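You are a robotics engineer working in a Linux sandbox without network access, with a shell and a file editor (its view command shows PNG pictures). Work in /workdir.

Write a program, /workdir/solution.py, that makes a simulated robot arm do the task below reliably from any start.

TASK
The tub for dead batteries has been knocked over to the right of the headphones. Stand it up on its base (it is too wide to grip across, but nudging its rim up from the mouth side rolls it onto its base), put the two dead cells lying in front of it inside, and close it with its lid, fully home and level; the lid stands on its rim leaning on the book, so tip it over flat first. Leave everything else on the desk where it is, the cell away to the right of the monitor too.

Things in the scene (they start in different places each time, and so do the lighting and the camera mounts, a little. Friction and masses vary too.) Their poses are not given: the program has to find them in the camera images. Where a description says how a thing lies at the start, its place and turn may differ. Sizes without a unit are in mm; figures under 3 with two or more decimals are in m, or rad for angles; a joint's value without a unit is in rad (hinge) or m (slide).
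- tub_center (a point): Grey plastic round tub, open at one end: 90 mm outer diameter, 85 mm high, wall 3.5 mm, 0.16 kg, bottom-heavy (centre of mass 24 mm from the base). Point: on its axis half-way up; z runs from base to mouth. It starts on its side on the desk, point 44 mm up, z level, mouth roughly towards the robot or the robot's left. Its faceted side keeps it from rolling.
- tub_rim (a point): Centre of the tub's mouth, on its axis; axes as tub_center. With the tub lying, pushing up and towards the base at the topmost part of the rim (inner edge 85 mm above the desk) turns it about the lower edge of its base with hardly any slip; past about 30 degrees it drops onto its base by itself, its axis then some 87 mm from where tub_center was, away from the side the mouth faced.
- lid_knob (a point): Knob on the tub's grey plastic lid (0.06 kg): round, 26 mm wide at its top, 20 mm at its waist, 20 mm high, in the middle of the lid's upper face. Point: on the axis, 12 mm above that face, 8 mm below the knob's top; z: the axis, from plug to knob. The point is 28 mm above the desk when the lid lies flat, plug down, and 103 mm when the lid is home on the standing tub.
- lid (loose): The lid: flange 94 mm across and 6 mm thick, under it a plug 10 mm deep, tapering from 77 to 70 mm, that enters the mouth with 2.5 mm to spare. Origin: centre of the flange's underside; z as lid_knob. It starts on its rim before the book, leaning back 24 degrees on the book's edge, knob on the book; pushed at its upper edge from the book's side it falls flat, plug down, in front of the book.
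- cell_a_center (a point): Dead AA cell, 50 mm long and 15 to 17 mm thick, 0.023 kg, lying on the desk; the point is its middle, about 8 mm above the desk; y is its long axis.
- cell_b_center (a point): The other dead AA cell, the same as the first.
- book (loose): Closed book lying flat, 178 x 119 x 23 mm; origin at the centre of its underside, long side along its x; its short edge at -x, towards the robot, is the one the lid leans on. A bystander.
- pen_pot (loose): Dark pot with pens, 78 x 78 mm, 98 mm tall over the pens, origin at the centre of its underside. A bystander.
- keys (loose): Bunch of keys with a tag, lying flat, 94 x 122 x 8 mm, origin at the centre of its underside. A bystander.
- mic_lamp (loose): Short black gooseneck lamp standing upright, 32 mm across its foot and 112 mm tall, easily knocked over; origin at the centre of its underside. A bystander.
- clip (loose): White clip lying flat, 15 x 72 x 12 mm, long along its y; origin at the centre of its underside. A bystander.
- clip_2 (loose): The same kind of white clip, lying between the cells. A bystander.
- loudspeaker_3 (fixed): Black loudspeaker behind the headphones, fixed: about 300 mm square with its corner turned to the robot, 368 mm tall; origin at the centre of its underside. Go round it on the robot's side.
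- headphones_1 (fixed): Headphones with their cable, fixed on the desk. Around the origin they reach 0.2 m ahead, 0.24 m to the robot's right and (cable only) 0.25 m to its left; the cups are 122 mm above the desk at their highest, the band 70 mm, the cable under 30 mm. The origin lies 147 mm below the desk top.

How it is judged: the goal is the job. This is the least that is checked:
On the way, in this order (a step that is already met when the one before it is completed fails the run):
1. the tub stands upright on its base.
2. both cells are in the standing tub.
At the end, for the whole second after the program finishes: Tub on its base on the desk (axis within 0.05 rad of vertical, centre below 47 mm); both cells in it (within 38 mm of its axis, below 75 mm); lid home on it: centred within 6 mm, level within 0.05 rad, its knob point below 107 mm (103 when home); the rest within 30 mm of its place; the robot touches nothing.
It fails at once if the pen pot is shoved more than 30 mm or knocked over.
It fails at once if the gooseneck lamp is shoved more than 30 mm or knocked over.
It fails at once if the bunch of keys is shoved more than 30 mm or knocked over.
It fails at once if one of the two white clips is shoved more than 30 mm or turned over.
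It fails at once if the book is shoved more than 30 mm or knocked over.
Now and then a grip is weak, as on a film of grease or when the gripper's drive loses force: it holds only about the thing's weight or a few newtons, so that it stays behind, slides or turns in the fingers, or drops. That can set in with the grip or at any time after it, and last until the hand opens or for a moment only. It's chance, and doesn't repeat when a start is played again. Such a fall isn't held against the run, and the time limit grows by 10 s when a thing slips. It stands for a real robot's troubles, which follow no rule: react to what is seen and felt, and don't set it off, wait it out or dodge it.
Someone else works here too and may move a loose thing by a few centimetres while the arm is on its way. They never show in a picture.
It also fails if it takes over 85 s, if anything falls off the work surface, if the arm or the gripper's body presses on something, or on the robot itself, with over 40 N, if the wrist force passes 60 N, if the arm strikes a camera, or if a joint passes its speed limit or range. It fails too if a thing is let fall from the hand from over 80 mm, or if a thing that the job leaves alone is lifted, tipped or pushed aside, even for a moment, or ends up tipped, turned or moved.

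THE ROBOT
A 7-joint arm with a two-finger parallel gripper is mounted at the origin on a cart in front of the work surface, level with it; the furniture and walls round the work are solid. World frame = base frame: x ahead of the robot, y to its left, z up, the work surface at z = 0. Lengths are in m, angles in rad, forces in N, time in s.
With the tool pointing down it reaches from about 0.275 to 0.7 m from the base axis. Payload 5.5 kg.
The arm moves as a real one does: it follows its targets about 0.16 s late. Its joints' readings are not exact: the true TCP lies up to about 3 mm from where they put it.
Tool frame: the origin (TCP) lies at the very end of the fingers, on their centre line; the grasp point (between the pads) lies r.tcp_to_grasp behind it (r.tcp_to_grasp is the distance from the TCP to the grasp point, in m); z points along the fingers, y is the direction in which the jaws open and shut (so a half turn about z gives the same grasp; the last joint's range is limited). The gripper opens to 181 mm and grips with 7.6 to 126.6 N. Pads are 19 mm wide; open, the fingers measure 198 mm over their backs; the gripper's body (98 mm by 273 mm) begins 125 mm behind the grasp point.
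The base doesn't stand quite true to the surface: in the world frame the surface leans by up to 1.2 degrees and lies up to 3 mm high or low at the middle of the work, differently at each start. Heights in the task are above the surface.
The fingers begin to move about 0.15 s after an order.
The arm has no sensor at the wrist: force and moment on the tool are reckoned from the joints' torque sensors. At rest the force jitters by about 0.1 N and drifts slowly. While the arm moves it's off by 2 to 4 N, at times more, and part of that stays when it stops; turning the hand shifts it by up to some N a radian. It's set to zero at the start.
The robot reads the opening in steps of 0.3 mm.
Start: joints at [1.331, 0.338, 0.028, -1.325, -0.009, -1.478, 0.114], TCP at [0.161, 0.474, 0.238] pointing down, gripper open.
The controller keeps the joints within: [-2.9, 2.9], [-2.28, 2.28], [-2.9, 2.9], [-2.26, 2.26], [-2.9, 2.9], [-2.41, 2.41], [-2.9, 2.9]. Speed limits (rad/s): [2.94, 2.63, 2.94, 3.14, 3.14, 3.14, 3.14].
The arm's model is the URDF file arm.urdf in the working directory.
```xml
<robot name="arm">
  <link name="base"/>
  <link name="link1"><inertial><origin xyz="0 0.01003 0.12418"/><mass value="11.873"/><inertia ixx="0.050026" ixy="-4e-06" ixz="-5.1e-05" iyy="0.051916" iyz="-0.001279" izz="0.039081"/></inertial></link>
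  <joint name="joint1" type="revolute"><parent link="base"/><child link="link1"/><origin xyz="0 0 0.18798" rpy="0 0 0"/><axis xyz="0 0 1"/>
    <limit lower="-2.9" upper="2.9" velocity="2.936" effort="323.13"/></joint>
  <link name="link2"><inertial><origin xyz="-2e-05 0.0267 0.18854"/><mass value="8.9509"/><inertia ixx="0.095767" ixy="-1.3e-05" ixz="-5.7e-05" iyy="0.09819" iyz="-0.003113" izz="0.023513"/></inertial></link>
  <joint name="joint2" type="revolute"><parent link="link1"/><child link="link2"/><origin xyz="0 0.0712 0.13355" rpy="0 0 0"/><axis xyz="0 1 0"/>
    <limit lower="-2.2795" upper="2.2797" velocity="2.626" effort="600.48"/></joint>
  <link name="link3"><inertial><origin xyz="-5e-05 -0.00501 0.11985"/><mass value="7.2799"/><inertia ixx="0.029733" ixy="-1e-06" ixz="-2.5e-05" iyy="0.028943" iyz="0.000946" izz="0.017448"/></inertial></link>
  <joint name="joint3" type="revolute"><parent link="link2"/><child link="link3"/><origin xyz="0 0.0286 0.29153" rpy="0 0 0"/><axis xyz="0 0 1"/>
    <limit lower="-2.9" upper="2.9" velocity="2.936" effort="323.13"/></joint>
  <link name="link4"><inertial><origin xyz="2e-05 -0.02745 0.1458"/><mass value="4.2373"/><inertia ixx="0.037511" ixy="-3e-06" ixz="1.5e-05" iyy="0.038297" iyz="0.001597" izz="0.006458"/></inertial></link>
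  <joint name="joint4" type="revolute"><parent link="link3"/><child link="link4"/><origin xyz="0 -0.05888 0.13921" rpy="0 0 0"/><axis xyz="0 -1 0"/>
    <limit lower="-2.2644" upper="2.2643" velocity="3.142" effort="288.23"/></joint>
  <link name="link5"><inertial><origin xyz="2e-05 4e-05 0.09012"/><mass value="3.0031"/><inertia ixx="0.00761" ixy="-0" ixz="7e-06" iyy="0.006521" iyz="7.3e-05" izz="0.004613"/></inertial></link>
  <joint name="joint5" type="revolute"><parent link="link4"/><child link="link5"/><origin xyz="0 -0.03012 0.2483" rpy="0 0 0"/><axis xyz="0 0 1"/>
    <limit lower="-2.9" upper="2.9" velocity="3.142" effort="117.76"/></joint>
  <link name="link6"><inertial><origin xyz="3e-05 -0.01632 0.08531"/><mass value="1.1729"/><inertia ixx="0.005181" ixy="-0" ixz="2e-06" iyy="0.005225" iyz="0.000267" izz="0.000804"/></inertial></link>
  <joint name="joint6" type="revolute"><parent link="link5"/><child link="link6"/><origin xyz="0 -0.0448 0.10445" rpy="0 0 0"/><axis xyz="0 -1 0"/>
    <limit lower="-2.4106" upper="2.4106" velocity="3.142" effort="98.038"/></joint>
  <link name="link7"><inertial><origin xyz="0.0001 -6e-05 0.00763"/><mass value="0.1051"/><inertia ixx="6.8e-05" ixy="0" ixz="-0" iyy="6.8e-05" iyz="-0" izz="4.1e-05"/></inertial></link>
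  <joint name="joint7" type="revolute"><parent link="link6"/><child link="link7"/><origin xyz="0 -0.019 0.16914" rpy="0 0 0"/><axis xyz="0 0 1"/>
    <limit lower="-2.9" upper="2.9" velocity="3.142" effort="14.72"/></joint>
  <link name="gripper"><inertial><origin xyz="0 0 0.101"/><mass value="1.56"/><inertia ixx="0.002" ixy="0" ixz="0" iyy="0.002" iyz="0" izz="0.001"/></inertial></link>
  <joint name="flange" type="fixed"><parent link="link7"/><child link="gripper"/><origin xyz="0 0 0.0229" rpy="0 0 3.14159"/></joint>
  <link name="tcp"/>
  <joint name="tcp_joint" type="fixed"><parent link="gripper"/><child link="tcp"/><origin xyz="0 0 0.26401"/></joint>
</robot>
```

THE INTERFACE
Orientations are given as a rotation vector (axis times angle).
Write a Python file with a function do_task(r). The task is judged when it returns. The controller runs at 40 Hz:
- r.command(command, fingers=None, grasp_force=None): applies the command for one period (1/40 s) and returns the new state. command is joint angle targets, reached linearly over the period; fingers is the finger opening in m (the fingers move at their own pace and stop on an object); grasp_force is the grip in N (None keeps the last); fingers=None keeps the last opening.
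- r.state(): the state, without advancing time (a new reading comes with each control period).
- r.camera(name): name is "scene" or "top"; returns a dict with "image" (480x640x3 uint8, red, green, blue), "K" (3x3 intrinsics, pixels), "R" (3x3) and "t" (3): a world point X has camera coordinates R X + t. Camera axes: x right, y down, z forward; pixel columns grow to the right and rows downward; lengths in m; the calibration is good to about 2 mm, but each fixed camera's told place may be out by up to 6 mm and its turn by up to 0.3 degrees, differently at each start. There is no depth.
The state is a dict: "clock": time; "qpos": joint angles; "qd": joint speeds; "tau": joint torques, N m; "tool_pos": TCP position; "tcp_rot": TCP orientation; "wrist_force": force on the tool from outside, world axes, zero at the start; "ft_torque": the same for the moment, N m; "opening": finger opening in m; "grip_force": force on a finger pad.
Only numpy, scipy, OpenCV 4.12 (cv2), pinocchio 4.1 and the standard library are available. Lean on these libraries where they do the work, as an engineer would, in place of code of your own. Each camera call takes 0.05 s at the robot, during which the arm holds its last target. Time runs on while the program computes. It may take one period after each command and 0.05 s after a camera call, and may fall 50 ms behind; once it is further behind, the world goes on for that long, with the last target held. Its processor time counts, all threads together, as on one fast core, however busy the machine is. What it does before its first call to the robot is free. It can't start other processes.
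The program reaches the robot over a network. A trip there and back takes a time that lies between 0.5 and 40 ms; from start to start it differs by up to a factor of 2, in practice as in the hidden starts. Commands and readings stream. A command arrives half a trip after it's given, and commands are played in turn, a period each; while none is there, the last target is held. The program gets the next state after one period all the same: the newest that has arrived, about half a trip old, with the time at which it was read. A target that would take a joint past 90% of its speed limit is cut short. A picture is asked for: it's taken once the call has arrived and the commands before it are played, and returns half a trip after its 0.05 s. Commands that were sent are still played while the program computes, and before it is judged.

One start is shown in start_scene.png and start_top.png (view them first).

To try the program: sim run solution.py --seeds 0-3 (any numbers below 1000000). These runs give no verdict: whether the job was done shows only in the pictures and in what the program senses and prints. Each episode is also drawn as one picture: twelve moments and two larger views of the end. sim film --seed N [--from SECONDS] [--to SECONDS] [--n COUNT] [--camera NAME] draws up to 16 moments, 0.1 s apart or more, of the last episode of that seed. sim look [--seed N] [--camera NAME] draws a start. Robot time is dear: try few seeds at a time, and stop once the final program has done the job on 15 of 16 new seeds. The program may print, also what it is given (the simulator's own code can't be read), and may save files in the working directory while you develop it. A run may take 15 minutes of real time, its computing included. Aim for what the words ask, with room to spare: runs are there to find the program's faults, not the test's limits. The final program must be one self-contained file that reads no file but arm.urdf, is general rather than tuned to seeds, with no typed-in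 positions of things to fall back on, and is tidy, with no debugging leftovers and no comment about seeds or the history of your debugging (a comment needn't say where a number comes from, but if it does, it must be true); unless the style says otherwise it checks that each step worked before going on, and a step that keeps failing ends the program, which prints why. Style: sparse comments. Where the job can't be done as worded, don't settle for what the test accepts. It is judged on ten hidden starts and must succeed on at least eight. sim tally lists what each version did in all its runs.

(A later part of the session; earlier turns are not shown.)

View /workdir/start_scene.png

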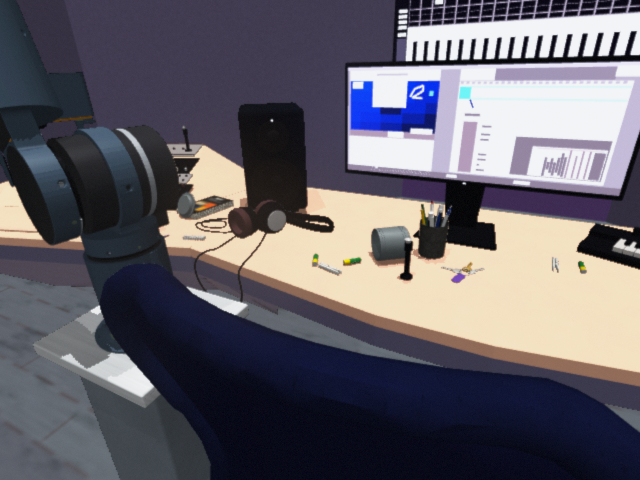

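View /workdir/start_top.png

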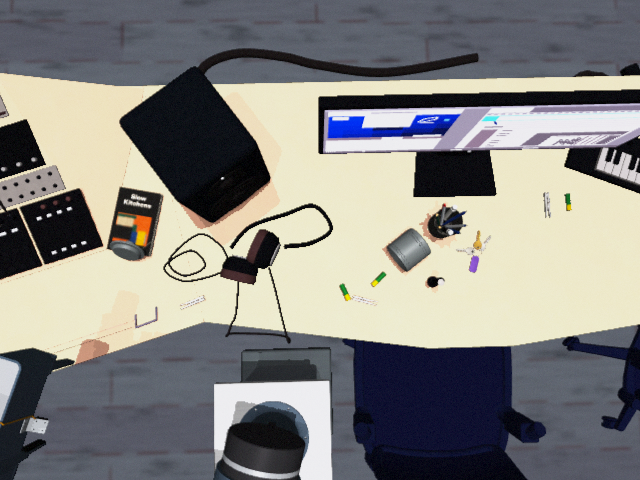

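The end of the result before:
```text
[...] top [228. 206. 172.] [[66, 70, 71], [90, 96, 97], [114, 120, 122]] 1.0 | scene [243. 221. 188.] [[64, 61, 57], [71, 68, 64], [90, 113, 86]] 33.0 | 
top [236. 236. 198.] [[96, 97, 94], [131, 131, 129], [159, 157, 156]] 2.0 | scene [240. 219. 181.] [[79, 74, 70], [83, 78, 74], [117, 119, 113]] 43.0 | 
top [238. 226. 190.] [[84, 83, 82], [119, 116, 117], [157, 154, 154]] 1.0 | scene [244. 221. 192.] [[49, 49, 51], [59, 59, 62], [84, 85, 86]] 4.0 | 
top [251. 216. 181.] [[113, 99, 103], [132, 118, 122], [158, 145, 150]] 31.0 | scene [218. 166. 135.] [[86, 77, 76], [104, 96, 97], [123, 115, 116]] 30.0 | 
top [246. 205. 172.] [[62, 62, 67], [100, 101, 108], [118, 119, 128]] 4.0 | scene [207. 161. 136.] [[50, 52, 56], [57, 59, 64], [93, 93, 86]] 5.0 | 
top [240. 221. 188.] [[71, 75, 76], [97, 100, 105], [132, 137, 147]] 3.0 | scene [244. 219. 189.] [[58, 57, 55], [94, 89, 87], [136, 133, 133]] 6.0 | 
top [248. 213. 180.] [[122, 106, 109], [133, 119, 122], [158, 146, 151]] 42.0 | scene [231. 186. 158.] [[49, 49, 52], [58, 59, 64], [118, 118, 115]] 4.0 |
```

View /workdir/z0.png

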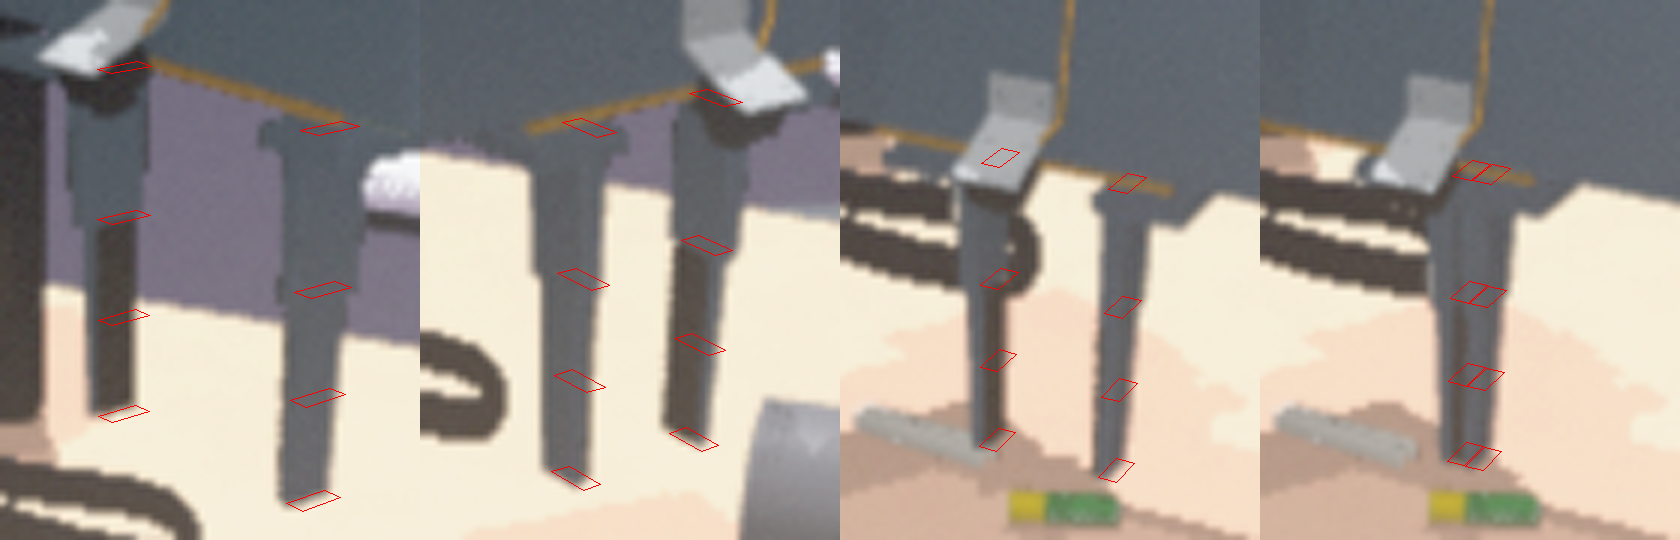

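```bash
cd /workdir; cat > solution.py <<'E'
"""Stand the battery tub up, put the two dead cells in it and close it with its lid."""
from dataclasses import dataclass
from itertools import product

import cv2
import numpy as np
import pinocchio as pin
from scipy import ndimage
from scipy.optimize import least_squares
from scipy.sparse import csgraph, coo_matrix

cv2.setNumThreads(1)

DT = 0.025
TRIES = 4
UP = np.array([0.0, 0.0, 1.0])

TUB_RADIUS, TUB_HEIGHT, TUB_LYING_Z = 0.045, 0.085, 0.044
TUB_LANDING = 0.087
LID_RADIUS, FLANGE, PLUG, KNOB_WIDTH, LID_LEAN = 0.047, 0.006, 0.010, 0.026, np.radians(24)
CELL_LENGTH, CELL_WIDTH = 0.050, 0.016
PAD_WIDTH, FINGER_THICKNESS = 0.019, 0.0085

REACH = (0.275, 0.70)
MAX_TUB_X = 0.62            # leaves the hand's body room in front of the monitor
TRAVEL_Z, TRAVEL_RADIUS = 0.18, 0.34
MAP_X, MAP_Y, MAP_STEP = (0.15, 0.78), (-0.72, 0.62), 0.002


class Failure(Exception):
    pass


def heading(angle):
    return np.array([np.cos(angle), np.sin(angle), 0.0])


def azimuth(p):
    return np.arctan2(p[1], p[0])


def nearest_turn(angle, reference):
    """The angle, give or take half turns, that is closest to the reference."""
    return reference + (angle - reference + np.pi / 2) % np.pi - np.pi / 2


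def at_height(p, z):
    return np.array([p[0], p[1], z])


def apart(a, b):
    return np.hypot(a[0] - b[0], a[1] - b[1])


# ---------------------------------------------------------------- arm

def pose(p, yaw, lean=(0.0, 0.0)):
    """Tool pose: position, yaw of the downward tool, then a horizontal rotation vector."""
    return np.r_[p, yaw, lean[0], lean[1]]


def lean_towards(angle, tilt):
    return -tilt * heading(angle + np.pi / 2)


def tool_rotation(x):
    return pin.exp3(np.r_[x[4:], 0.0]) @ pin.exp3(x[3] * UP) @ np.diag([1.0, -1.0, -1.0])


class Arm:
    def __init__(self, robot, model):
        self.robot, self.model, self.data = robot, model, model.createData()
        self.tcp = model.getFrameId("tcp")
        self.state = robot.state()
        self.q = np.array(self.state["qpos"])
        frame = self.forward(self.q)
        self.pose = pose(frame.translation, azimuth(frame.rotation[:, 0]))
        self.fingers, self.grip = self.state["opening"], 20.0

    def forward(self, q):
        pin.framesForwardKinematics(self.model, self.data, q)
        return self.data.oMf[self.tcp]

    def inverse(self, x, q):
        """Joint angles for a pose, drawing joint 3 to zero; None if there are none."""
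        rotation, q = tool_rotation(x), q.copy()
        for _ in range(40):
            frame = self.forward(q)
            error = np.r_[x[:3] - frame.translation, pin.log3(rotation @ frame.rotation.T), -q[2]]
            if np.abs(error).max() < 2e-5:
                return q if np.all(np.abs(q) < self.model.upperPositionLimit - 0.04) else None
            jacobian = pin.computeFrameJacobian(self.model, self.data, q, self.tcp, pin.LOCAL_WORLD_ALIGNED)
            jacobian = np.vstack([jacobian, np.eye(7)[2]])
            step = np.linalg.solve(jacobian.T @ jacobian + 1e-6 * np.eye(7), jacobian.T @ error)
            q += step / max(1.0, np.abs(step).max() / 0.4)
        return None

    def reaches(self, poses):
        return all(self.inverse(x, self.q) is not None for x in poses)

    def plan(self, poses, speed):
        """Poses and joint targets, one per period, along a smoothed polyline."""
        knots = np.vstack([self.pose, *poses])
        legs = np.diff(knots, axis=0)
        spans = np.maximum.reduce([np.linalg.norm(legs[:, :3], axis=1) / speed, np.abs(legs[:, 3]) / 1.8,
                                   np.linalg.norm(legs[:, 4:], axis=1) / 1.0, np.full(len(legs), 1e-4)])
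        window = np.hanning(20 if speed > 0.1 else 10)
        window /= window.sum()
        while True:
            times = np.r_[0.0, np.cumsum(spans)]
            ticks = np.arange(3 - len(window), times[-1] / DT + len(window) - 1) * DT
            path = np.column_stack([np.convolve(np.interp(ticks, times, k), window, "valid") for k in knots.T])
            joints = [self.q]
            for x in path:
                joints.append(self.inverse(x, joints[-1]))
                if joints[-1] is None:
                    raise Failure(f"the arm cannot reach {x[:3].round(3)}")
            load = (np.abs(np.diff(joints[1:], axis=0)) / DT / self.model.velocityLimit).max()
            if load < 0.65:
                return path, joints[1:]
            spans *= load / 0.6

    def step(self):
        self.state = self.robot.command(self.q, fingers=self.fingers, grasp_force=self.grip)

    def move(self, *poses, speed=0.4, fingers=None, guard=None, settle=True):
        """Follow the poses. With a guard (N), stop at a contact of that size and return False."""
        if fingers is not None:
            self.fingers = fingers
        path, joints = self.plan(poses, speed)
        unloaded = np.array(self.state["wrist_force"])
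        for i in range(len(path) + (24 if settle else 0)):
            if i < len(path):
                self.pose, self.q = path[i], joints[i]
            elif self.at_rest():
                break
            self.step()
            force = (self.state["wrist_force"] - unloaded) * [0.5, 0.5, 1.0]
            if guard and np.linalg.norm(force) > guard:
                self.pose = np.r_[self.state["tool_pos"], self.pose[3:]]
                self.q = self.inverse(self.pose, self.q)
                self.wait(0.2)
                return False
        return True

    def at_rest(self):
        return (np.linalg.norm(self.state["tool_pos"] - self.pose[:3]) < 0.001
                and np.abs(self.state["qd"]).max() < 0.03)

    def shifted(self, offset):
        return self.pose + np.r_[offset, 0.0, 0.0, 0.0]

    def raised_to(self, z):
        return self.shifted(max(0.0, z - self.pose[2]) * UP)

    def wait(self, seconds):
        for _ in range(round(seconds / DT)):
            self.step()

    def set_fingers(self, opening, grip=None):
        """Drive the fingers until they stand still."""
        self.fingers, self.grip = opening, grip or self.grip
        readings = []
        while len(readings) < 12 or (np.ptp(readings[-4:]) > 0.0005 and len(readings) < 70):
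            self.step()
            readings.append(self.state["opening"])

    def holds(self, width):
        return abs(self.state["opening"] - width) < 0.007

    def travel(self, target, *then, fingers=None):
        """Go to a pose over the top of things, on the robot's side of the loudspeaker."""
        start, end = self.raised_to(TRAVEL_Z), target.copy()
        end[2] = max(end[2], TRAVEL_Z)
        route = [start]
        if max(start[1], end[1]) > 0.0 and abs(azimuth(start) - azimuth(end)) > 0.5:
            for share in np.linspace(0.15, 0.85, 5):
                x = start + share * (end - start)
                x[:2] = TRAVEL_RADIUS * heading((1 - share) * azimuth(start) + share * azimuth(end))[:2]
                route.append(x)
        self.move(*route, end, target, *then, speed=0.5, fingers=fingers)


# ---------------------------------------------------------------- cameras

GRID = np.stack(np.meshgrid(np.arange(*MAP_X, MAP_STEP), np.arange(*MAP_Y, MAP_STEP), indexing="ij"), -1)
GRID_RADIUS = np.linalg.norm(GRID, axis=-1)


def map_lookup(layer, points):
    index = (np.asarray(points)[..., :2] - GRID[0, 0]) / MAP_STEP
    flat = ndimage.map_coordinates(layer, index.reshape(-1, 2).T, order=1, mode="nearest")
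    return flat.reshape(index.shape[:-1])


def disc(radius):
    size = 2 * round(radius / MAP_STEP) + 1
    return cv2.getStructuringElement(cv2.MORPH_ELLIPSE, (size, size))


def clearance(obstacles):
    return cv2.distanceTransform((~obstacles).astype(np.uint8), cv2.DIST_L2, 5) * MAP_STEP


def ramp(values, low, high):
    return np.clip((values - low) / (high - low), 0.0, 1.0)


class View:
    """One picture with its projection and the colour cues taken from it."""

    def __init__(self, camera, shot):
        self.camera, self.K, self.R, self.t = camera, shot["K"], shot["R"], shot["t"]
        image = shot["image"].astype(np.float32)
        veil = np.percentile(cv2.blur(image, (3, 3))[::4, ::4].reshape(-1, 3), 1, axis=0).astype(np.float32)
        self.rgb = (image - veil) * (255 / (255 - veil))
        red, green, blue = cv2.split(self.rgb)
        self.warm = red - 0.6 * blue              # high on the desk, lit or shaded
        self.cell = green - (red + blue) / 2      # high on green and on yellow
        top, bottom = cv2.max(cv2.max(red, green), blue), cv2.min(cv2.min(red, green), blue)
        self.grey = (ramp((top - bottom) / (top + 10), 0.32, 0.18) * ramp(top, 32, 58) * ramp(top, 200, 170))

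    def project(self, points, correction=None):
        c = self.camera.correction if correction is None else correction
        turn = self.K @ pin.exp3(c[:3])
        p = points @ (turn @ self.R).T + (turn @ self.t + self.K @ c[3:])
        return p[..., :2] / p[..., 2:]

    def sample(self, layer, pixels):
        return cv2.remap(layer, pixels.astype(np.float32), None, cv2.INTER_LINEAR, borderMode=cv2.BORDER_REPLICATE)

    def on_plane(self, layer, z):
        """The layer resampled on the map grid, as if all it shows lay at height z."""
        corners = np.array([[0, 0], [0, 100], [100, 0], [100, 100]], np.float32)
        world = np.c_[GRID[0, 0] + corners[:, ::-1] * MAP_STEP, np.full(4, z)]
        warp = cv2.getPerspectiveTransform(corners, self.project(world).astype(np.float32))
        return cv2.warpPerspective(layer, warp, GRID.shape[1::-1], flags=cv2.INTER_LINEAR | cv2.WARP_INVERSE_MAP)


class Camera:
    """A fixed camera whose told pose is corrected from sightings of the fingertips."""
    SPREAD = np.r_[np.full(3, 0.003), np.full(3, 0.004)]

    def __init__(self, robot, name):
        self.robot, self.name = robot, name
        self.correction, self.sightings = np.zeros(6), []

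    def shoot(self):
        return View(self, self.robot.camera(self.name))

    def calibrate(self, view, state):
        tip, rotation = np.array(state["tool_pos"]), pin.exp3(np.array(state["tcp_rot"]))
        shifts = np.array(list(product(np.linspace(-0.012, 0.012, 3), repeat=2))) @ view.R[:2]
        fits = [fit_outline(FINGERTIPS, lambda x: (rotation, x), tip + shift, tip, np.full(3, 0.02), [view])
                for shift in shifts]
        best = max(fits, key=lambda fit: fit.support)
        if best.support < 0.75:
            return False
        self.sightings.append((tip, view.project(best.x)))

        def residuals(c):
            return np.r_[np.ravel([(view.project(p, c) - pixel) / 0.3 for p, pixel in self.sightings]),
                         c / self.SPREAD]

        self.correction = least_squares(residuals, self.correction, x_scale=self.SPREAD).x
        return True


class Desk:
    """The desk's plane, estimated from the heights measured on it so far."""

    def __init__(self):
        self.information = np.diag(np.array([0.004, 0.012, 0.012]) ** -2.0)
        self.evidence = np.zeros(3)

    @staticmethod
    def basis(p):
        return np.array([1.0, p[0] - np.mean(REACH), p[1]])

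    def add(self, p, z, error):
        b = self.basis(p) / error
        self.information += np.outer(b, b)
        self.evidence += b * z / error

    def z(self, p):
        return self.basis(p) @ np.linalg.solve(self.information, self.evidence)


# ---------------------------------------------------------------- outline fitting

def frustum(*rings):
    a = np.linspace(0, 2 * np.pi, 36, endpoint=False)
    return np.vstack([np.c_[r * np.cos(a), r * np.sin(a), np.full(len(a), z)] for r, z in rings])


def closed_fingers(*sections):
    return np.array([[sx * PAD_WIDTH / 2, sy * half, -back]
                     for half, back in sections for sx in (-1, 1) for sy in (-1, 1)])


# A shape is a list of convex parts, each with whether its own outline is looked for.
TUB = [(frustum((TUB_RADIUS, -TUB_HEIGHT / 2), (TUB_RADIUS, TUB_HEIGHT / 2)), True)]
LID = [(frustum((LID_RADIUS, 0.0), (LID_RADIUS, FLANGE)), True),
       (frustum((0.0385, 0.0), (0.035, -PLUG)), True),
       (frustum((0.010, FLANGE), (KNOB_WIDTH / 2, FLANGE + 0.020)), True)]
CLOSED_TUB = LID + [(frustum((TUB_RADIUS, -TUB_HEIGHT), (TUB_RADIUS, 0.0)), False)]
FINGERTIPS = [(closed_fingers((0.0075, 0.0), (0.0095, 0.025)), True),
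              (closed_fingers((0.0100, 0.025), (0.016, 0.10)) * [1.2, 1.2, 1.0], False)]


def upright(x):
    return np.eye(3), x


def tilted(x):
    return pin.exp3(np.r_[x[3:], 0.0]), x[:3]


def lying(x):
    """x[3] is the heading of the shape's z axis."""
    return pin.exp3(x[3] * UP) @ pin.exp3(np.array([0.0, np.pi / 2, 0.0])), x[:3]


def leaning(x):
    return pin.exp3(x[3] * UP) @ pin.exp3(np.array([0.0, np.pi / 2 + LID_LEAN, 0.0])), x[:3]


@dataclass
class Fit:
    x: np.ndarray
    support: float      # share of the outline that lies on an edge in the pictures


def outline(shape, rotation, origin, view):
    """Points along the shape's silhouette, in its own frame, and their outward image normals."""
    pixels = [view.project(part @ rotation.T + origin).astype(np.float32) for part, _ in shape]
    hulls = [cv2.convexHull(p, returnPoints=False)[:, 0] for p in pixels]
    points, normals = [], []
    for i, (part, wanted) in enumerate(shape):
        if not wanted:
            continue
        loop = np.r_[hulls[i], hulls[i][0]]
        sides = np.diff(pixels[i][loop], axis=0)
        lengths = np.linalg.norm(sides, axis=1) + 1e-9
        ends = np.r_[0.0, np.cumsum(lengths)]
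        along = np.arange(0.3, ends[-1], min(2.0, ends[-1] / 50))
        side = np.searchsorted(ends, along) - 1
        share = ((along - ends[side]) / lengths[side])[:, None]
        body = (1 - share) * part[loop[side]] + share * part[loop[side + 1]]
        spots = pixels[i][loop[side]] + share * sides[side]
        keep = np.ones(len(side), bool)
        for j in set(range(len(shape))) - {i}:
            other = pixels[j][hulls[j]]
            keep &= [cv2.pointPolygonTest(other, spot, True) < -0.3 for spot in spots.tolist()]
        points.append(body[keep])
        normals.append((sides[side, ::-1] * [1, -1] / lengths[side, None])[keep])
    return np.vstack(points), np.vstack(normals)


def find_edges(view, pixels, normals, span, against_desk):
    """Offset along each normal to the step from the thing to its background, and whether there is one."""
    offsets = np.arange(-span - 1, span + 1.01, 0.5)
    spots = pixels[:, None] + offsets[None, :, None] * normals[:, None]
    profile = view.sample(view.warm, spots) if against_desk else -60 * view.sample(view.grey, spots)
    rise = profile[:, 3:] - profile[:, :-3]
    if against_desk:
        rise *= ramp(profile[:, :-3], 85, 60)
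    middles = (offsets[3:] + offsets[:-3]) / 2
    peak = middles[np.argmax(rise * (1 - 0.3 * np.abs(middles) / span), axis=1)]
    weight = np.maximum(np.diff(profile, axis=1), 0) ** 2
    centres = (offsets[1:] + offsets[:-1]) / 2
    weight *= np.abs(centres - peak[:, None]) < 1.3
    return (weight @ centres) / (weight.sum(axis=1) + 1e-6), rise.max(axis=1) > 20


def fit_outline(shape, placement, start, prior, spread, views, against_desk=True):
    """Adjust the placement's parameters until the shape's outline lies on edges in the views."""
    x = np.array(start, float)
    for span in (5, 4, 3, 2, 2):
        rows, misses = [np.diag(1 / spread)], [(prior - x) / spread]
        hits = []
        frames = [placement(x + d) for d in np.vstack([np.zeros(len(x)), 1e-4 * np.eye(len(x))])]
        for view in views:
            body, normals = outline(shape, *frames[0], view)
            pixels = view.project(np.array([body @ rotation.T + origin for rotation, origin in frames]))
            offset, found = find_edges(view, pixels[0], normals, span, against_desk)
            weight = found / np.sqrt(1 + (offset / (0.12 * span ** 2)) ** 2)
            rows.append(((pixels[1:] - pixels[0]) * normals).sum(axis=2).T / 1e-4 * weight[:, None])
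            misses.append(offset * weight)
            hits.append(found & (np.abs(offset) < 0.9))
        x += np.linalg.lstsq(np.vstack(rows), np.concatenate(misses), rcond=None)[0]
    return Fit(x, np.concatenate(hits).mean())


def best_fit(shape, placement, starts, spread, views, against_desk=True):
    fits = [fit_outline(shape, placement, x, x, np.array(spread), views, against_desk) for x in starts]
    return max(fits, key=lambda fit: fit.support, default=Fit(None, 0.0))


# ---------------------------------------------------------------- finding things

def grey_patches(view, z, radius, region, count=2):
    """Centres of the grey patches of about this radius that stand out most from their surroundings."""
    grey = view.on_plane(view.grey, z)
    inner, outer = round(1.5 * radius / MAP_STEP) | 1, round(0.17 / MAP_STEP) | 1
    score = (cv2.blur(grey, (inner, inner)) - cv2.blur(grey, (outer, outer))) * region
    score *= (GRID_RADIUS > REACH[0]) & (GRID_RADIUS < REACH[1] + 0.05)
    patches = []
    while len(patches) < count and score.max() > 0.45:
        near = np.linalg.norm(GRID - GRID.reshape(-1, 2)[score.argmax()], axis=-1) < 0.06
        patches.append(np.average(GRID[near], axis=0, weights=grey[near]))
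        score[near] = 0
    return patches


@dataclass
class Tub:
    centre: np.ndarray
    mouth: float = None     # heading of the mouth while it lies

    @property
    def standing(self):
        return self.mouth is None


def find_tub(top, scene, desk):
    patches = grey_patches(top, TUB_LYING_Z, TUB_RADIUS, GRID[..., 1] < 0.0)
    centres = [np.r_[p, desk.z(p) + TUB_LYING_Z] for p in patches]
    stood = best_fit(TUB, upright, centres, [0.02, 0.02, 0.005], [top, scene])
    lain = best_fit(TUB, lying, [np.r_[c, a] for c in centres for a in np.arange(6) * np.pi / 6],
                    [0.02, 0.02, 0.005, 0.5], [top, scene])
    if max(stood.support, lain.support) < 0.5:
        raise Failure("the tub is not to be seen")
    if stood.support > lain.support:
        return Tub(stood.x)
    # The outline is the same from either end; the mouth faces the robot or its left.
    return Tub(lain.x[:3], nearest_turn(lain.x[3], 0.75 * np.pi))


def follow_tub(scene, tub):
    """Where the tub is now, from the side view alone, for when the arm hides it from above."""
    placement, x = (upright, tub.centre) if tub.standing else (lying, np.r_[tub.centre, tub.mouth])
    spread = [0.02, 0.02, 1e-4, 0.1][:len(x)]
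    fit = best_fit(TUB, placement, [x], spread, [scene])
    if fit.support < 0.55:
        ring = [0.03 * heading(a) for a in np.arange(8) * np.pi / 4]
        other = best_fit(TUB, placement, [np.r_[x[:3] + d, x[3:]] for d in ring], spread, [scene])
        if other.support > fit.support + 0.1:
            fit = other
    return fit.x[:3] if fit.support > 0.35 else tub.centre


@dataclass
class Cell:
    centre: np.ndarray
    axis: float


def cell_colour(view, z):
    layer = view.on_plane(view.cell, z)
    return layer - max(0.0, np.median(layer[(GRID_RADIUS < REACH[1]) & (GRID[..., 0] > REACH[0])]))


def find_cells(top, desk, tub):
    """The cells that lie on the desk within reach, nearest to the robot first."""
    z = desk.z(tub.centre) + CELL_WIDTH / 2
    colour = cell_colour(top, z)
    outside = np.linalg.norm(GRID - tub.centre[:2], axis=-1) > TUB_RADIUS
    labels, _ = ndimage.label((colour > 22) & outside & (GRID_RADIUS < REACH[1]) & (GRID[..., 1] < 0.25))
    rgb = top.on_plane(top.rgb, z)
    cells = []
    for label, box in enumerate(ndimage.find_objects(labels), 1):
        inside = labels[box] == label
        if inside.sum() * MAP_STEP ** 2 < 0.4 * CELL_LENGTH * CELL_WIDTH:
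            continue
        points, weights = GRID[box][inside], np.minimum(colour[box][inside], 50)
        green = np.mean(rgb[box][inside][:, 1] > 1.3 * rgb[box][inside][:, 0])
        variances, axes = np.linalg.eigh(np.cov(points.T, aweights=weights))
        width, length = np.sqrt(12 * variances)
        if 0.035 < length < 0.065 and 0.009 < width < 0.024 and 0.25 < green < 0.9:
            centre = np.average(points, axis=0, weights=weights)
            cells.append(Cell(np.r_[centre, z], azimuth(axes[:, 1])))
    return sorted(cells, key=lambda cell: np.hypot(*cell.centre[:2]))


def cell_pixel(view, centre):
    """Centroid of the cell-coloured pixels around where the centre should appear, or None."""
    u, v = view.project(centre).round().astype(int)
    patch = view.cell[v - 12:v + 13, u - 18:u + 19]
    weights = np.clip(patch - max(0.0, np.median(patch)) - 14, 0, 16)
    if weights.sum() < 250:
        return None
    return np.array(ndimage.center_of_mass(weights))[::-1] + [u - 18, v - 12]


def triangulate(cell, top, scene):
    """The cell's centre from both views, or None if they disagree."""
    side, above = cell_pixel(scene, cell.centre), top.project(cell.centre)
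    if side is None:
        return None
    fit = least_squares(lambda p: np.r_[top.project(p) - above, 0.5 * (scene.project(p) - side)], cell.centre)
    return fit.x if np.abs(fit.fun).max() < 1.2 and abs(fit.x[2] - cell.centre[2]) < 0.012 else None


def cells_in_tub(top, tub):
    """How many cells' worth of their colour shows through the mouth."""
    colour = top.on_plane(top.cell, tub.centre[2] + TUB_HEIGHT / 2)
    inside = np.linalg.norm(GRID - tub.centre[:2], axis=-1) < TUB_RADIUS - 0.003
    return np.sum(colour[inside] > 18) * MAP_STEP ** 2 / (CELL_LENGTH * CELL_WIDTH)


def find_flat_lid(top, desk, region):
    """Centre of the flange's underside if the lid lies plug down on the desk."""
    starts = [np.r_[p, desk.z(p) + PLUG] for p in grey_patches(top, PLUG + FLANGE, LID_RADIUS, region)]
    fit = best_fit(LID, upright, starts, [0.02, 0.02, 1e-4], [top])
    return fit.x if fit.support > 0.6 else None


def find_leaning_lid(top, desk):
    """Centre of the flange's underside and the heading towards the book."""
    height = LID_RADIUS * np.cos(LID_LEAN) + FLANGE * np.sin(LID_LEAN)
    patches = grey_patches(top, height, 0.028, GRID[..., 1] > 0.0)
    starts = [np.r_[p, desk.z(p) + height, a] for p in patches for a in (-0.6, -0.2, 0.2, 0.6)]
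    fit = best_fit(LID, leaning, starts, [0.02, 0.02, 1e-4, 0.5], [top], against_desk=False)
    return (fit.x[:3], fit.x[3]) if fit.support > 0.5 else None


def find_lid_on_tub(top, scene, tub):
    """The lid's centre and tilt vector if it lies on the tub."""
    x = np.r_[tub.centre + TUB_HEIGHT / 2 * UP, 0.0, 0.0]
    return best_fit(CLOSED_TUB, tilted, [x], [0.01, 0.01, 0.01, 0.1, 0.1], [top, scene])


class Clutter:
    """Distances on the map to whatever is not bare desk, and to the dark things, which may be tall."""

    def __init__(self, top, z, ignore):
        red, green, blue = cv2.split(top.on_plane(top.rgb, z) + 1.0)
        bright = (red > 150) & (GRID_RADIUS < REACH[1])
        level, tint = np.median(red[bright]), np.median((blue / red)[bright])
        bare = ((red > 0.4 * level) & (blue / red < tint + 0.06) & (blue / red > 0.35)
                & (green / red < 1.08) & (green / red > 0.55))
        self.things = (~bare & ~ignore).astype(np.uint8)
        self.things = cv2.blur(self.things.astype(np.float32), (3, 3)) > 0.4
        dark = (np.maximum(red, green) < 0.35 * level) & (green < 1.4 * red + 10) & ~ignore
        self.tall = cv2.morphologyEx(dark.astype(np.uint8), cv2.MORPH_OPEN, disc(0.006)) > 0
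        self.free, self.free_above = clearance(self.things), clearance(self.tall)


def footprint(view, shape, rotation, origin, z, margin):
    """The part of the map at height z that the shape covers in the view."""
    mask = np.zeros(view.warm.shape, np.float32)
    for part, _ in shape:
        hull = cv2.convexHull(view.project(part @ rotation.T + origin).round().astype(np.int32))
        cv2.fillConvexPoly(mask, hull, 1.0)
    return cv2.dilate((view.on_plane(mask, z) > 0.5).astype(np.uint8), disc(margin)) > 0


# ---------------------------------------------------------------- planning

def landing_margin(clutter, centres, mouth):
    """Room to spare for rolling a tub that lies at the centres onto its base."""
    out = heading(mouth)[:2]
    landing, hand = centres - TUB_LANDING * out, centres + 0.07 * out
    return np.minimum.reduce([
        map_lookup(clutter.free, landing) - TUB_RADIUS,
        map_lookup(clutter.free, (landing + centres) / 2) - TUB_RADIUS + 0.01,
        map_lookup(clutter.free_above, landing) - TUB_RADIUS - 0.005,
        map_lookup(clutter.free_above, hand) - 0.025,
        REACH[1] - np.linalg.norm(landing, axis=-1),
        MAX_TUB_X + 0.02 - landing[..., 0],
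        np.linalg.norm(hand, axis=-1) - REACH[0] - 0.02])


def roomier_place(clutter, tub):
    """A nearby place and heading from which the tub can be stood up freely."""
    centres = GRID[::4, ::4].reshape(-1, 2)
    centres = centres[np.linalg.norm(centres - tub.centre[:2], axis=1) < 0.18]
    way = np.linspace(tub.centre[:2], centres, 6)[1:]
    room = np.minimum(map_lookup(clutter.free, centres) - 0.045,
                      map_lookup(clutter.free_above, way).min(axis=0) - 0.045)
    options = []
    for turn in np.radians([0, -15, 15, -30, 30, -45, 45]):
        if abs(tub.mouth + turn - 0.75 * np.pi) > np.radians(60) and turn:
            continue
        margin = np.minimum(room, landing_margin(clutter, centres, tub.mouth + turn))
        score = (np.minimum(margin, 0.035) - 0.08 * np.linalg.norm(centres - tub.centre[:2], axis=1)
                 - 0.008 * abs(turn))
        best = score.argmax()
        options.append((score[best], margin[best], centres[best], tub.mouth + turn))
    _, margin, centre, mouth = max(options, key=lambda option: option[0])
    if margin < 0.012:
        raise Failure("there is no room on the desk to stand the tub up")
    return centre, mouth


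def nudge_path(tub, tilt):
    """Fingertips just inside the top of the mouth, then along the arc of that point of the rim."""
    forward = -heading(tub.mouth)
    pivot = tub.centre + forward * TUB_HEIGHT / 2 - TUB_LYING_Z * UP
    rim = np.array([-TUB_HEIGHT, 0.083])
    finger = np.sin(tilt) * forward - np.cos(tilt) * UP
    face = np.cos(tilt) * forward + np.sin(tilt) * UP
    tips = []
    for angle in np.radians(np.arange(0, 43, 6)):
        along, up = np.array([[np.cos(angle), np.sin(angle)], [-np.sin(angle), np.cos(angle)]]) @ rim
        tips.append(pivot + along * forward + up * UP + 0.016 * finger - PAD_WIDTH / 2 * face)
    yaw = azimuth(forward)
    return [pose(p, yaw, lean_towards(yaw, tilt)) for p in [tips[0] - 0.02 * forward] + tips]


def cell_grasp(clutter, cell):
    """Grasp point, yaw and opening that leave the fingers the most room."""
    pad = np.array(list(product(np.linspace(-0.5, 0.5, 5) * PAD_WIDTH, np.linspace(0, 1, 4))))
    across = product([0.0], [CELL_WIDTH], (0.0, -0.006, 0.006, -0.012, 0.012))
    options = []
    for (turn, width, slide), gap, shift in product([*across, (np.pi / 2, CELL_LENGTH, 0.0)],
                                                    (0.012, 0.009, 0.006, 0.004), (0.0, -0.003, 0.003)):
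        along, jaw = heading(cell.axis + turn), heading(cell.axis + turn + np.pi / 2)
        point = cell.centre + slide * along + shift * jaw
        depth = width / 2 + pad[:, 1:] * (gap + FINGER_THICKNESS)
        swept = point + pad[:, :1] * along + np.array([depth * jaw, -depth * jaw])
        room = min(map_lookup(clutter.free, swept).min(), map_lookup(clutter.free_above, swept).min() - 0.005)
        score = min(room, gap - abs(shift) + 0.002) - 0.15 * abs(slide) - 0.005 * bool(turn)
        options.append((score, room, point, cell.axis + turn, width, width + 2 * gap))
    _, room, point, yaw, width, opening = max(options, key=lambda option: option[0])
    if room < 0.002:
        raise Failure("there is no room for the fingers beside the cell")
    return point, nearest_turn(yaw, azimuth(point)), width, opening


def low_route(clutter, start, end):
    """A way over the desk that keeps the lid clear of tall things and of the edge, or None."""
    points, room = GRID[::5, ::5], clutter.free_above[::5, ::5]
    cost = 1 + 30 * ramp(room, 0.09, 0.04) ** 2 + 30 * (np.abs(GRID_RADIUS[::5, ::5] - np.mean(REACH)) > 0.2)
    cost += 1000 * (room < 0.03)
    node = np.arange(room.size).reshape(room.shape)
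    pairs = [(node[1:], node[:-1]), (node[:, 1:], node[:, :-1]),
             (node[1:, 1:], node[:-1, :-1]), (node[1:, :-1], node[:-1, 1:])]
    a, b = (np.concatenate([pair[i].ravel() for pair in pairs]) for i in (0, 1))
    points, cost = points.reshape(-1, 2), cost.ravel()
    graph = coo_matrix(((cost[a] + cost[b]) * np.linalg.norm(points[a] - points[b], axis=1), (a, b)),
                       shape=(room.size, room.size))
    first, last = (np.linalg.norm(points - p[:2], axis=1).argmin() for p in (start, end))
    _, previous = csgraph.dijkstra(graph, directed=False, indices=last, return_predecessors=True)
    chain = [first]
    while chain[-1] != last:
        chain.append(previous[chain[-1]])
    route = ndimage.gaussian_filter1d(points[chain], 2.0, axis=0, mode="nearest")
    return route if map_lookup(clutter.free_above, route).min() > LID_RADIUS + 0.006 else None


# ---------------------------------------------------------------- the job

class Job:
    def __init__(self, robot, model):
        self.arm = Arm(robot, model)
        self.top, self.scene = Camera(robot, "top"), Camera(robot, "scene")
        self.desk = Desk()
        self.tub = None

    def run(self):
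        self.calibrate()
        views = self.stand_tub()
        self.stow_cells(views)
        self.close_tub()

    def note(self, text):
        print(f"{self.arm.state['clock']:5.1f} s  {text}")

    def calibrate(self):
        """Show both cameras the fingertips, slanted, against bare desk."""
        views = [self.top.shoot(), self.scene.shoot()]
        self.overview = views[0]
        slant = lean_towards(-np.pi / 2, 0.8)
        around = np.array(list(product((-0.02, 0.0, 0.02), repeat=3)))

        def backdrop(x):
            points = x[:3] - 0.012 * tool_rotation(x)[:, 2] + around
            return min(np.sort(view.sample(view.warm, view.project(points)[None])[0])[:6].mean() for view in views)

        poses = [pose((x, y, z), -np.pi / 2, slant) for x, y, z in
                 product(np.arange(0.32, 0.45, 0.03), np.arange(-0.40, -0.21, 0.03), (0.145, 0.17))]
        pending = [self.top, self.scene]
        for _ in range(TRIES):
            target = max(poses, key=backdrop)
            self.arm.travel(target, fingers=0.0)
            pending = [camera for camera in pending if not camera.calibrate(camera.shoot(), self.arm.state)]
            if not pending:
                return
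            poses = [x for x in poses if apart(x, target) > 0.04]
        raise Failure("the cameras do not show the fingertips")

    def look_right(self):
        """Draw the hand back out of both views of the right half of the desk and find the tub."""
        self.arm.travel(pose(0.29 * heading(-0.5) + TRAVEL_Z * UP, -0.5))
        return self.top.shoot(), self.scene.shoot()

    def locate_tub(self, top, scene):
        self.tub = find_tub(top, scene, self.desk)
        middle = TUB_HEIGHT / 2 if self.tub.standing else TUB_LYING_Z
        self.desk.add(self.tub.centre, self.tub.centre[2] - middle, 0.002)

    def tub_shift(self):
        now = follow_tub(self.scene.shoot(), self.tub)
        return now - self.tub.centre if apart(now, self.tub.centre) > 0.007 else np.zeros(3)

    def stand_tub(self):
        for attempt in range(TRIES + 3):
            top, scene = self.look_right()
            self.locate_tub(top, scene)
            tub = self.tub
            if tub.standing:
                self.note("the tub stands")
                return top, scene
            z = self.desk.z(tub.centre)
            clutter = Clutter(top, z, footprint(top, TUB, *lying(np.r_[tub.centre, tub.mouth]), z, 0.008))
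            if landing_margin(clutter, tub.centre[None, :2], tub.mouth)[0] > 0.018:
                self.nudge_tub()
            else:
                self.shift_tub(*roomier_place(clutter, tub))
        raise Failure("the tub will not stand up")

    def shift_tub(self, centre, mouth):
        arm, tub = self.arm, self.tub
        self.note("no room for the tub to land: shifting it first")
        grasp = -0.012 * heading(tub.mouth) - 0.014 * UP
        hold = pose(tub.centre + grasp, tub.mouth - np.pi)
        arm.travel(np.r_[hold[:2], hold[2] + 0.085, hold[3:]], fingers=2 * TUB_RADIUS + 0.024)
        if self.tub_shift().any() or not arm.move(hold, speed=0.08, guard=8):
            return
        arm.set_fingers(0.0, grip=20)
        if arm.holds(2 * TUB_RADIUS):
            place = np.r_[centre, tub.centre[2] + self.desk.z(centre) - self.desk.z(tub.centre)]
            place += -0.012 * heading(mouth) - 0.014 * UP
            arm.move(arm.shifted(0.025 * UP), pose(place + 0.025 * UP, mouth - np.pi),
                     pose(place + 0.008 * UP, mouth - np.pi), speed=0.12)
            arm.move(arm.shifted(-0.011 * UP), speed=0.02, guard=4)
        arm.set_fingers(2 * TUB_RADIUS + 0.02)
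        arm.move(arm.shifted(0.075 * UP), speed=0.2, settle=False)

    def nudge_tub(self):
        arm = self.arm
        paths = (nudge_path(self.tub, np.radians(tilt)) for tilt in (15, 8, 0))
        path = next((path for path in paths if arm.reaches(path)), None)
        if path is None:
            raise Failure("the tub's rim is out of reach")
        arm.travel(path[0] + np.r_[0.045 * UP, 0, 0, 0], fingers=0.014)
        if self.tub_shift().any():
            self.note("the tub has been moved")
            return
        if arm.move(path[0], speed=0.09, guard=8):
            arm.move(*path[1:], speed=0.06, guard=12)

    def stow_cells(self, views):
        delivered = 0
        for _ in range(2 + TRIES + 1):
            top, scene = views
            cells = find_cells(top, self.desk, self.tub)
            inside = cells_in_tub(top, self.tub)
            self.note(f"cells on the desk: {len(cells)}, seen in the tub: {inside:.1f}")
            if not cells:
                if inside > 1.3 or (delivered >= 2 and inside > 0.3):
                    return
                raise Failure("a cell is neither on the desk within reach nor in the tub")
            for cell in cells:
                centre = triangulate(cell, top, scene)
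                if centre is not None:
                    cell.centre = centre
                    self.desk.add(centre, centre[2] - CELL_WIDTH / 2, 0.002)
            delivered += self.pick_cell(cells[0], top, scene) and self.put_cell()
            views = self.look_right()
            self.locate_tub(*views)
            if not self.tub.standing:
                raise Failure("the tub has fallen over again")
        raise Failure("the cells will not go into the tub")

    def pick_cell(self, cell, top, scene):
        arm, z = self.arm, self.desk.z(cell.centre)
        body = [(frustum((CELL_WIDTH / 2, -CELL_LENGTH / 2), (CELL_WIDTH / 2, CELL_LENGTH / 2)), True)]
        clutter = Clutter(top, z + 0.006, footprint(top, body, *lying(np.r_[cell.centre, cell.axis]), z + 0.006, 0.004))
        point, yaw, width, opening = cell_grasp(clutter, cell)
        arm.travel(pose(at_height(point, z + 0.045), yaw), fingers=opening)
        before, now = cell_pixel(scene, cell.centre), cell_pixel(self.scene.shoot(), cell.centre)
        if before is not None and (now is None or np.linalg.norm((now - before) * [1, 2]) > 2.0):
            self.note("the cell has been moved")
            return False
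        arm.move(pose(at_height(point, z + 0.024), yaw), speed=0.08, settle=False)
        if not arm.move(pose(at_height(point, z + 0.003), yaw), speed=0.03, guard=5):
            if arm.pose[2] > z + 0.009:
                self.note("the fingers came down on something")
                return False
            arm.move(arm.shifted(0.002 * UP), speed=0.03)
        arm.set_fingers(0.0, grip=20)
        self.cell_width = width
        if not arm.holds(width):
            self.note("the cell is not between the fingers")
            arm.set_fingers(max(opening, arm.state["opening"] + 0.008))
            return False
        arm.move(arm.shifted(0.03 * UP), speed=0.09, settle=False)
        return True

    def put_cell(self):
        arm, floor = self.arm, self.desk.z(self.tub.centre)
        above = pose(at_height(self.tub.centre, floor + 0.13), -0.3)
        if arm.holds(self.cell_width):
            arm.move(arm.raised_to(0.145), np.r_[above[:2], 0.145, above[3:]], above, speed=0.35)
        if arm.holds(self.cell_width):
            self.tub.centre = self.tub.centre + self.tub_shift()
            arm.move(pose(at_height(self.tub.centre, floor + 0.125), above[3]), speed=0.15)
            arm.move(pose(at_height(self.tub.centre, floor + 0.060), above[3]), speed=0.09, guard=8, settle=False)
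            arm.move(pose(at_height(self.tub.centre, floor + 0.028), above[3]), speed=0.05, guard=5)
        if not arm.holds(self.cell_width):
            self.note("the cell slipped from the fingers")
            return False
        if arm.pose[2] > floor + 0.08:
            raise Failure("something keeps the cell from entering the tub")
        arm.set_fingers(self.cell_width + 0.008)
        arm.move(arm.raised_to(floor + 0.1), speed=0.2, settle=False)
        return True

    def look_left(self):
        """Hold the fingertips in the top view, near the lid but with the hand leaning clear of it."""
        self.arm.travel(pose(0.47 * heading(1.0) + 0.12 * UP, 0.0, lean_towards(-np.pi / 2, 0.3)), fingers=0.0)
        top = self.top.shoot()
        self.top.calibrate(top, self.arm.state)
        return top

    def tip_lid(self, centre, back):
        """Draw the lid's upper edge away from the book with two fingers."""
        arm, out = self.arm, -heading(back)
        foot = at_height(centre + LID_RADIUS * np.sin(LID_LEAN) * out, self.desk.z(centre))
        slant = lean_towards(back, 0.15)
        start, middle, end = (pose(foot + ahead * out + z * UP, back, slant)
                              for ahead, z in ((-0.072, 0.066), (-0.045, 0.066), (0.012, 0.076)))
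        arm.travel(start + np.r_[0.04 * UP, 0, 0, 0], fingers=0.018)
        if arm.move(start, speed=0.08, guard=8):
            arm.move(middle, end, speed=0.07, guard=12)

    def pick_lid(self, centre):
        """Grip the knob; returns the fingertips' height above the flange's underside, or None."""
        arm = self.arm
        last = azimuth(centre) - np.pi / 4
        first = last + np.pi / 2
        face = centre + FLANGE * UP
        arm.travel(pose(face + 0.04 * UP, last), fingers=0.052)
        touched = (not arm.move(pose(face + 0.012 * UP, last), speed=0.04, guard=5, settle=False)
                   or not arm.move(pose(face - 0.015 * UP, last), speed=0.015, guard=4))
        if not touched:
            return None
        contact = arm.pose[2]
        arm.move(arm.shifted(0.003 * UP), speed=0.03)
        # Two grips at right angles centre the knob between the fingers.
        for yaw in (last, first):
            if yaw != last:
                arm.set_fingers(0.044)
                arm.move(pose(arm.pose[:3], yaw))
            arm.set_fingers(0.0, grip=25)
            if not arm.holds(KNOB_WIDTH):
                arm.set_fingers(0.052)
                return None
        return contact

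    def close_tub(self):
        arm = self.arm
        top = self.look_left()
        for _ in range(TRIES + 2):
            away = np.linalg.norm(GRID - self.tub.centre[:2], axis=-1) > 0.07
            lid = find_flat_lid(top, self.desk, away)
            if lid is None:
                leaning_lid = find_leaning_lid(top, self.desk)
                if leaning_lid is None:
                    raise Failure("the lid neither leans on the book nor lies plug down")
                self.note("tipping the lid over")
                self.tip_lid(*leaning_lid)
                top = self.look_left()
                continue
            contact = self.pick_lid(lid)
            if contact is None:
                self.note("the knob is not between the fingers")
                top = self.look_left()
                continue
            self.desk.add(lid, contact - PLUG - FLANGE, 0.001)
            self.carry_lid(top, lid)
            self.seat_lid()
            top, scene = self.look_right()
            print(find_lid_on_tub(top, scene, self.tub), self.tub)
            return

    def carry_lid(self, top, lid):
        arm, tub = self.arm, self.tub
        z = self.desk.z(lid)
        floor = self.desk.z(tub.centre)
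        above = pose(at_height(tub.centre, floor + 0.125), -0.3)
        arm.move(arm.shifted(0.04 * UP), speed=0.09, settle=False)
        arm.travel(above)

    def seat_lid(self):
        arm, tub = self.arm, self.tub
        floor = self.desk.z(tub.centre)
        tub.centre = tub.centre + self.tub_shift()
        home = floor + TUB_HEIGHT + FLANGE + 0.003
        arm.move(pose(at_height(tub.centre, home + 0.016), -0.3), speed=0.08)
        print(arm.move(pose(at_height(tub.centre, home - 0.008), -0.3), speed=0.015, guard=5), arm.pose[2] - home)
        arm.set_fingers(0.045)


def do_task(r):
    job = Job(r, pin.buildModelFromUrdf("arm.urdf"))
    try:
        job.run()
    except Failure as failure:
        print(f"Stopped: {failure}.")
E
cat > off.py <<'E'
import pickle,glob,time,cv2,numpy as np
from solution import *
np.set_printoptions(precision=4,suppress=True,linewidth=150)
def draw(v,shape,R,o,half=30,S=4):
    c=v.project(o).round().astype(int)-half
    im=cv2.resize(np.clip(v.rgb[c[1]:c[1]+2*half,c[0]:c[0]+2*half,::-1],0,255).astype('u1'),(240,240),interpolation=cv2.INTER_CUBIC); S=120/half
    b,n=outline(shape,R,o,v)
    for p in (v.project(b@R.T+o)-c+.5)*S: cv2.circle(im,tuple(p.astype(int)),1,(0,0,255),-1)
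    return im
if __name__=='__main__':
  ims=[];maps=[]
  for f in sorted(glob.glob('d/g_*.pkl')):
    o=pickle.load(open(f,'rb')); t0=time.time()
    top,scene=[View(Camera(None,n),o[n]) for n in('top','scene')]; d=Desk(); t1=time.time()
    tub=find_tub(top,scene,d); t2=time.time()
    cells=find_cells(top,d,tub); t3=time.time()
    lid=find_leaning_lid(top,d); t4=time.time()
    print(tub,len(cells),lid,find_flat_lid(top,d,GRID[...,1]>0),np.diff([t0,t1,t2,t3,t4]))
    pl=lying(np.r_[tub.centre,tub.mouth or 0])
    cl=Clutter(top,0,footprint(top,TUB,*pl,0,.008))
    m=np.clip(top.on_plane(top.rgb,0),0,255).astype('u1')[...,::-1].copy(); m[cl.things]=(255,100,0); m[cl.tall]=(0,0,0)
    px=lambda p:tuple((((p[:2]-GRID[0,0])/MAP_STEP)[::-1]).astype(int))
    mg=landing_margin(cl,tub.centre[None,:2],tub.mouth)[0]
    cv2.circle(m,px(tub.centre-.087*heading(tub.mouth)),22,(0,0,255),1)
    if mg<.018:
        c,a=roomier_place(cl,tub); cv2.circle(m,px(c),22,(0,160,0),1);cv2.circle(m,px(c-.087*heading(a)[:2]),22,(0,160,0),2)
    for c in cells: cv2.line(m,px(c.centre-.025*heading(c.axis)),px(c.centre+.025*heading(c.axis)),(0,0,255),1)
    maps.append(m[::-1,::-1][:,270:])
    print('   margin',mg)
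    ims.append(np.hstack([draw(top,TUB,*pl),draw(scene,TUB,*pl),draw(top,LID,*leaning(np.r_[lid[0],lid[1]]))]))
  cv2.imwrite('z0.png',np.vstack([np.hstack(ims[i:i+2]) for i in range(0,14,2)]))
  maps+=[maps[0]*0]*2
  cv2.imwrite('z1.png',np.vstack([np.hstack(maps[i:i+4]) for i in range(0,16,4)]))
E
python3 off.py
```

```text
Traceback (most recent call last):
  File "/workdir/off.py", line 15, in <module>
    tub=find_tub(top,scene,d); t2=time.time()
  File "/workdir/solution.py", line 433, in find_tub
    raise Failure("the tub is not to be seen")
solution.Failure: the tub is not to be seen
```

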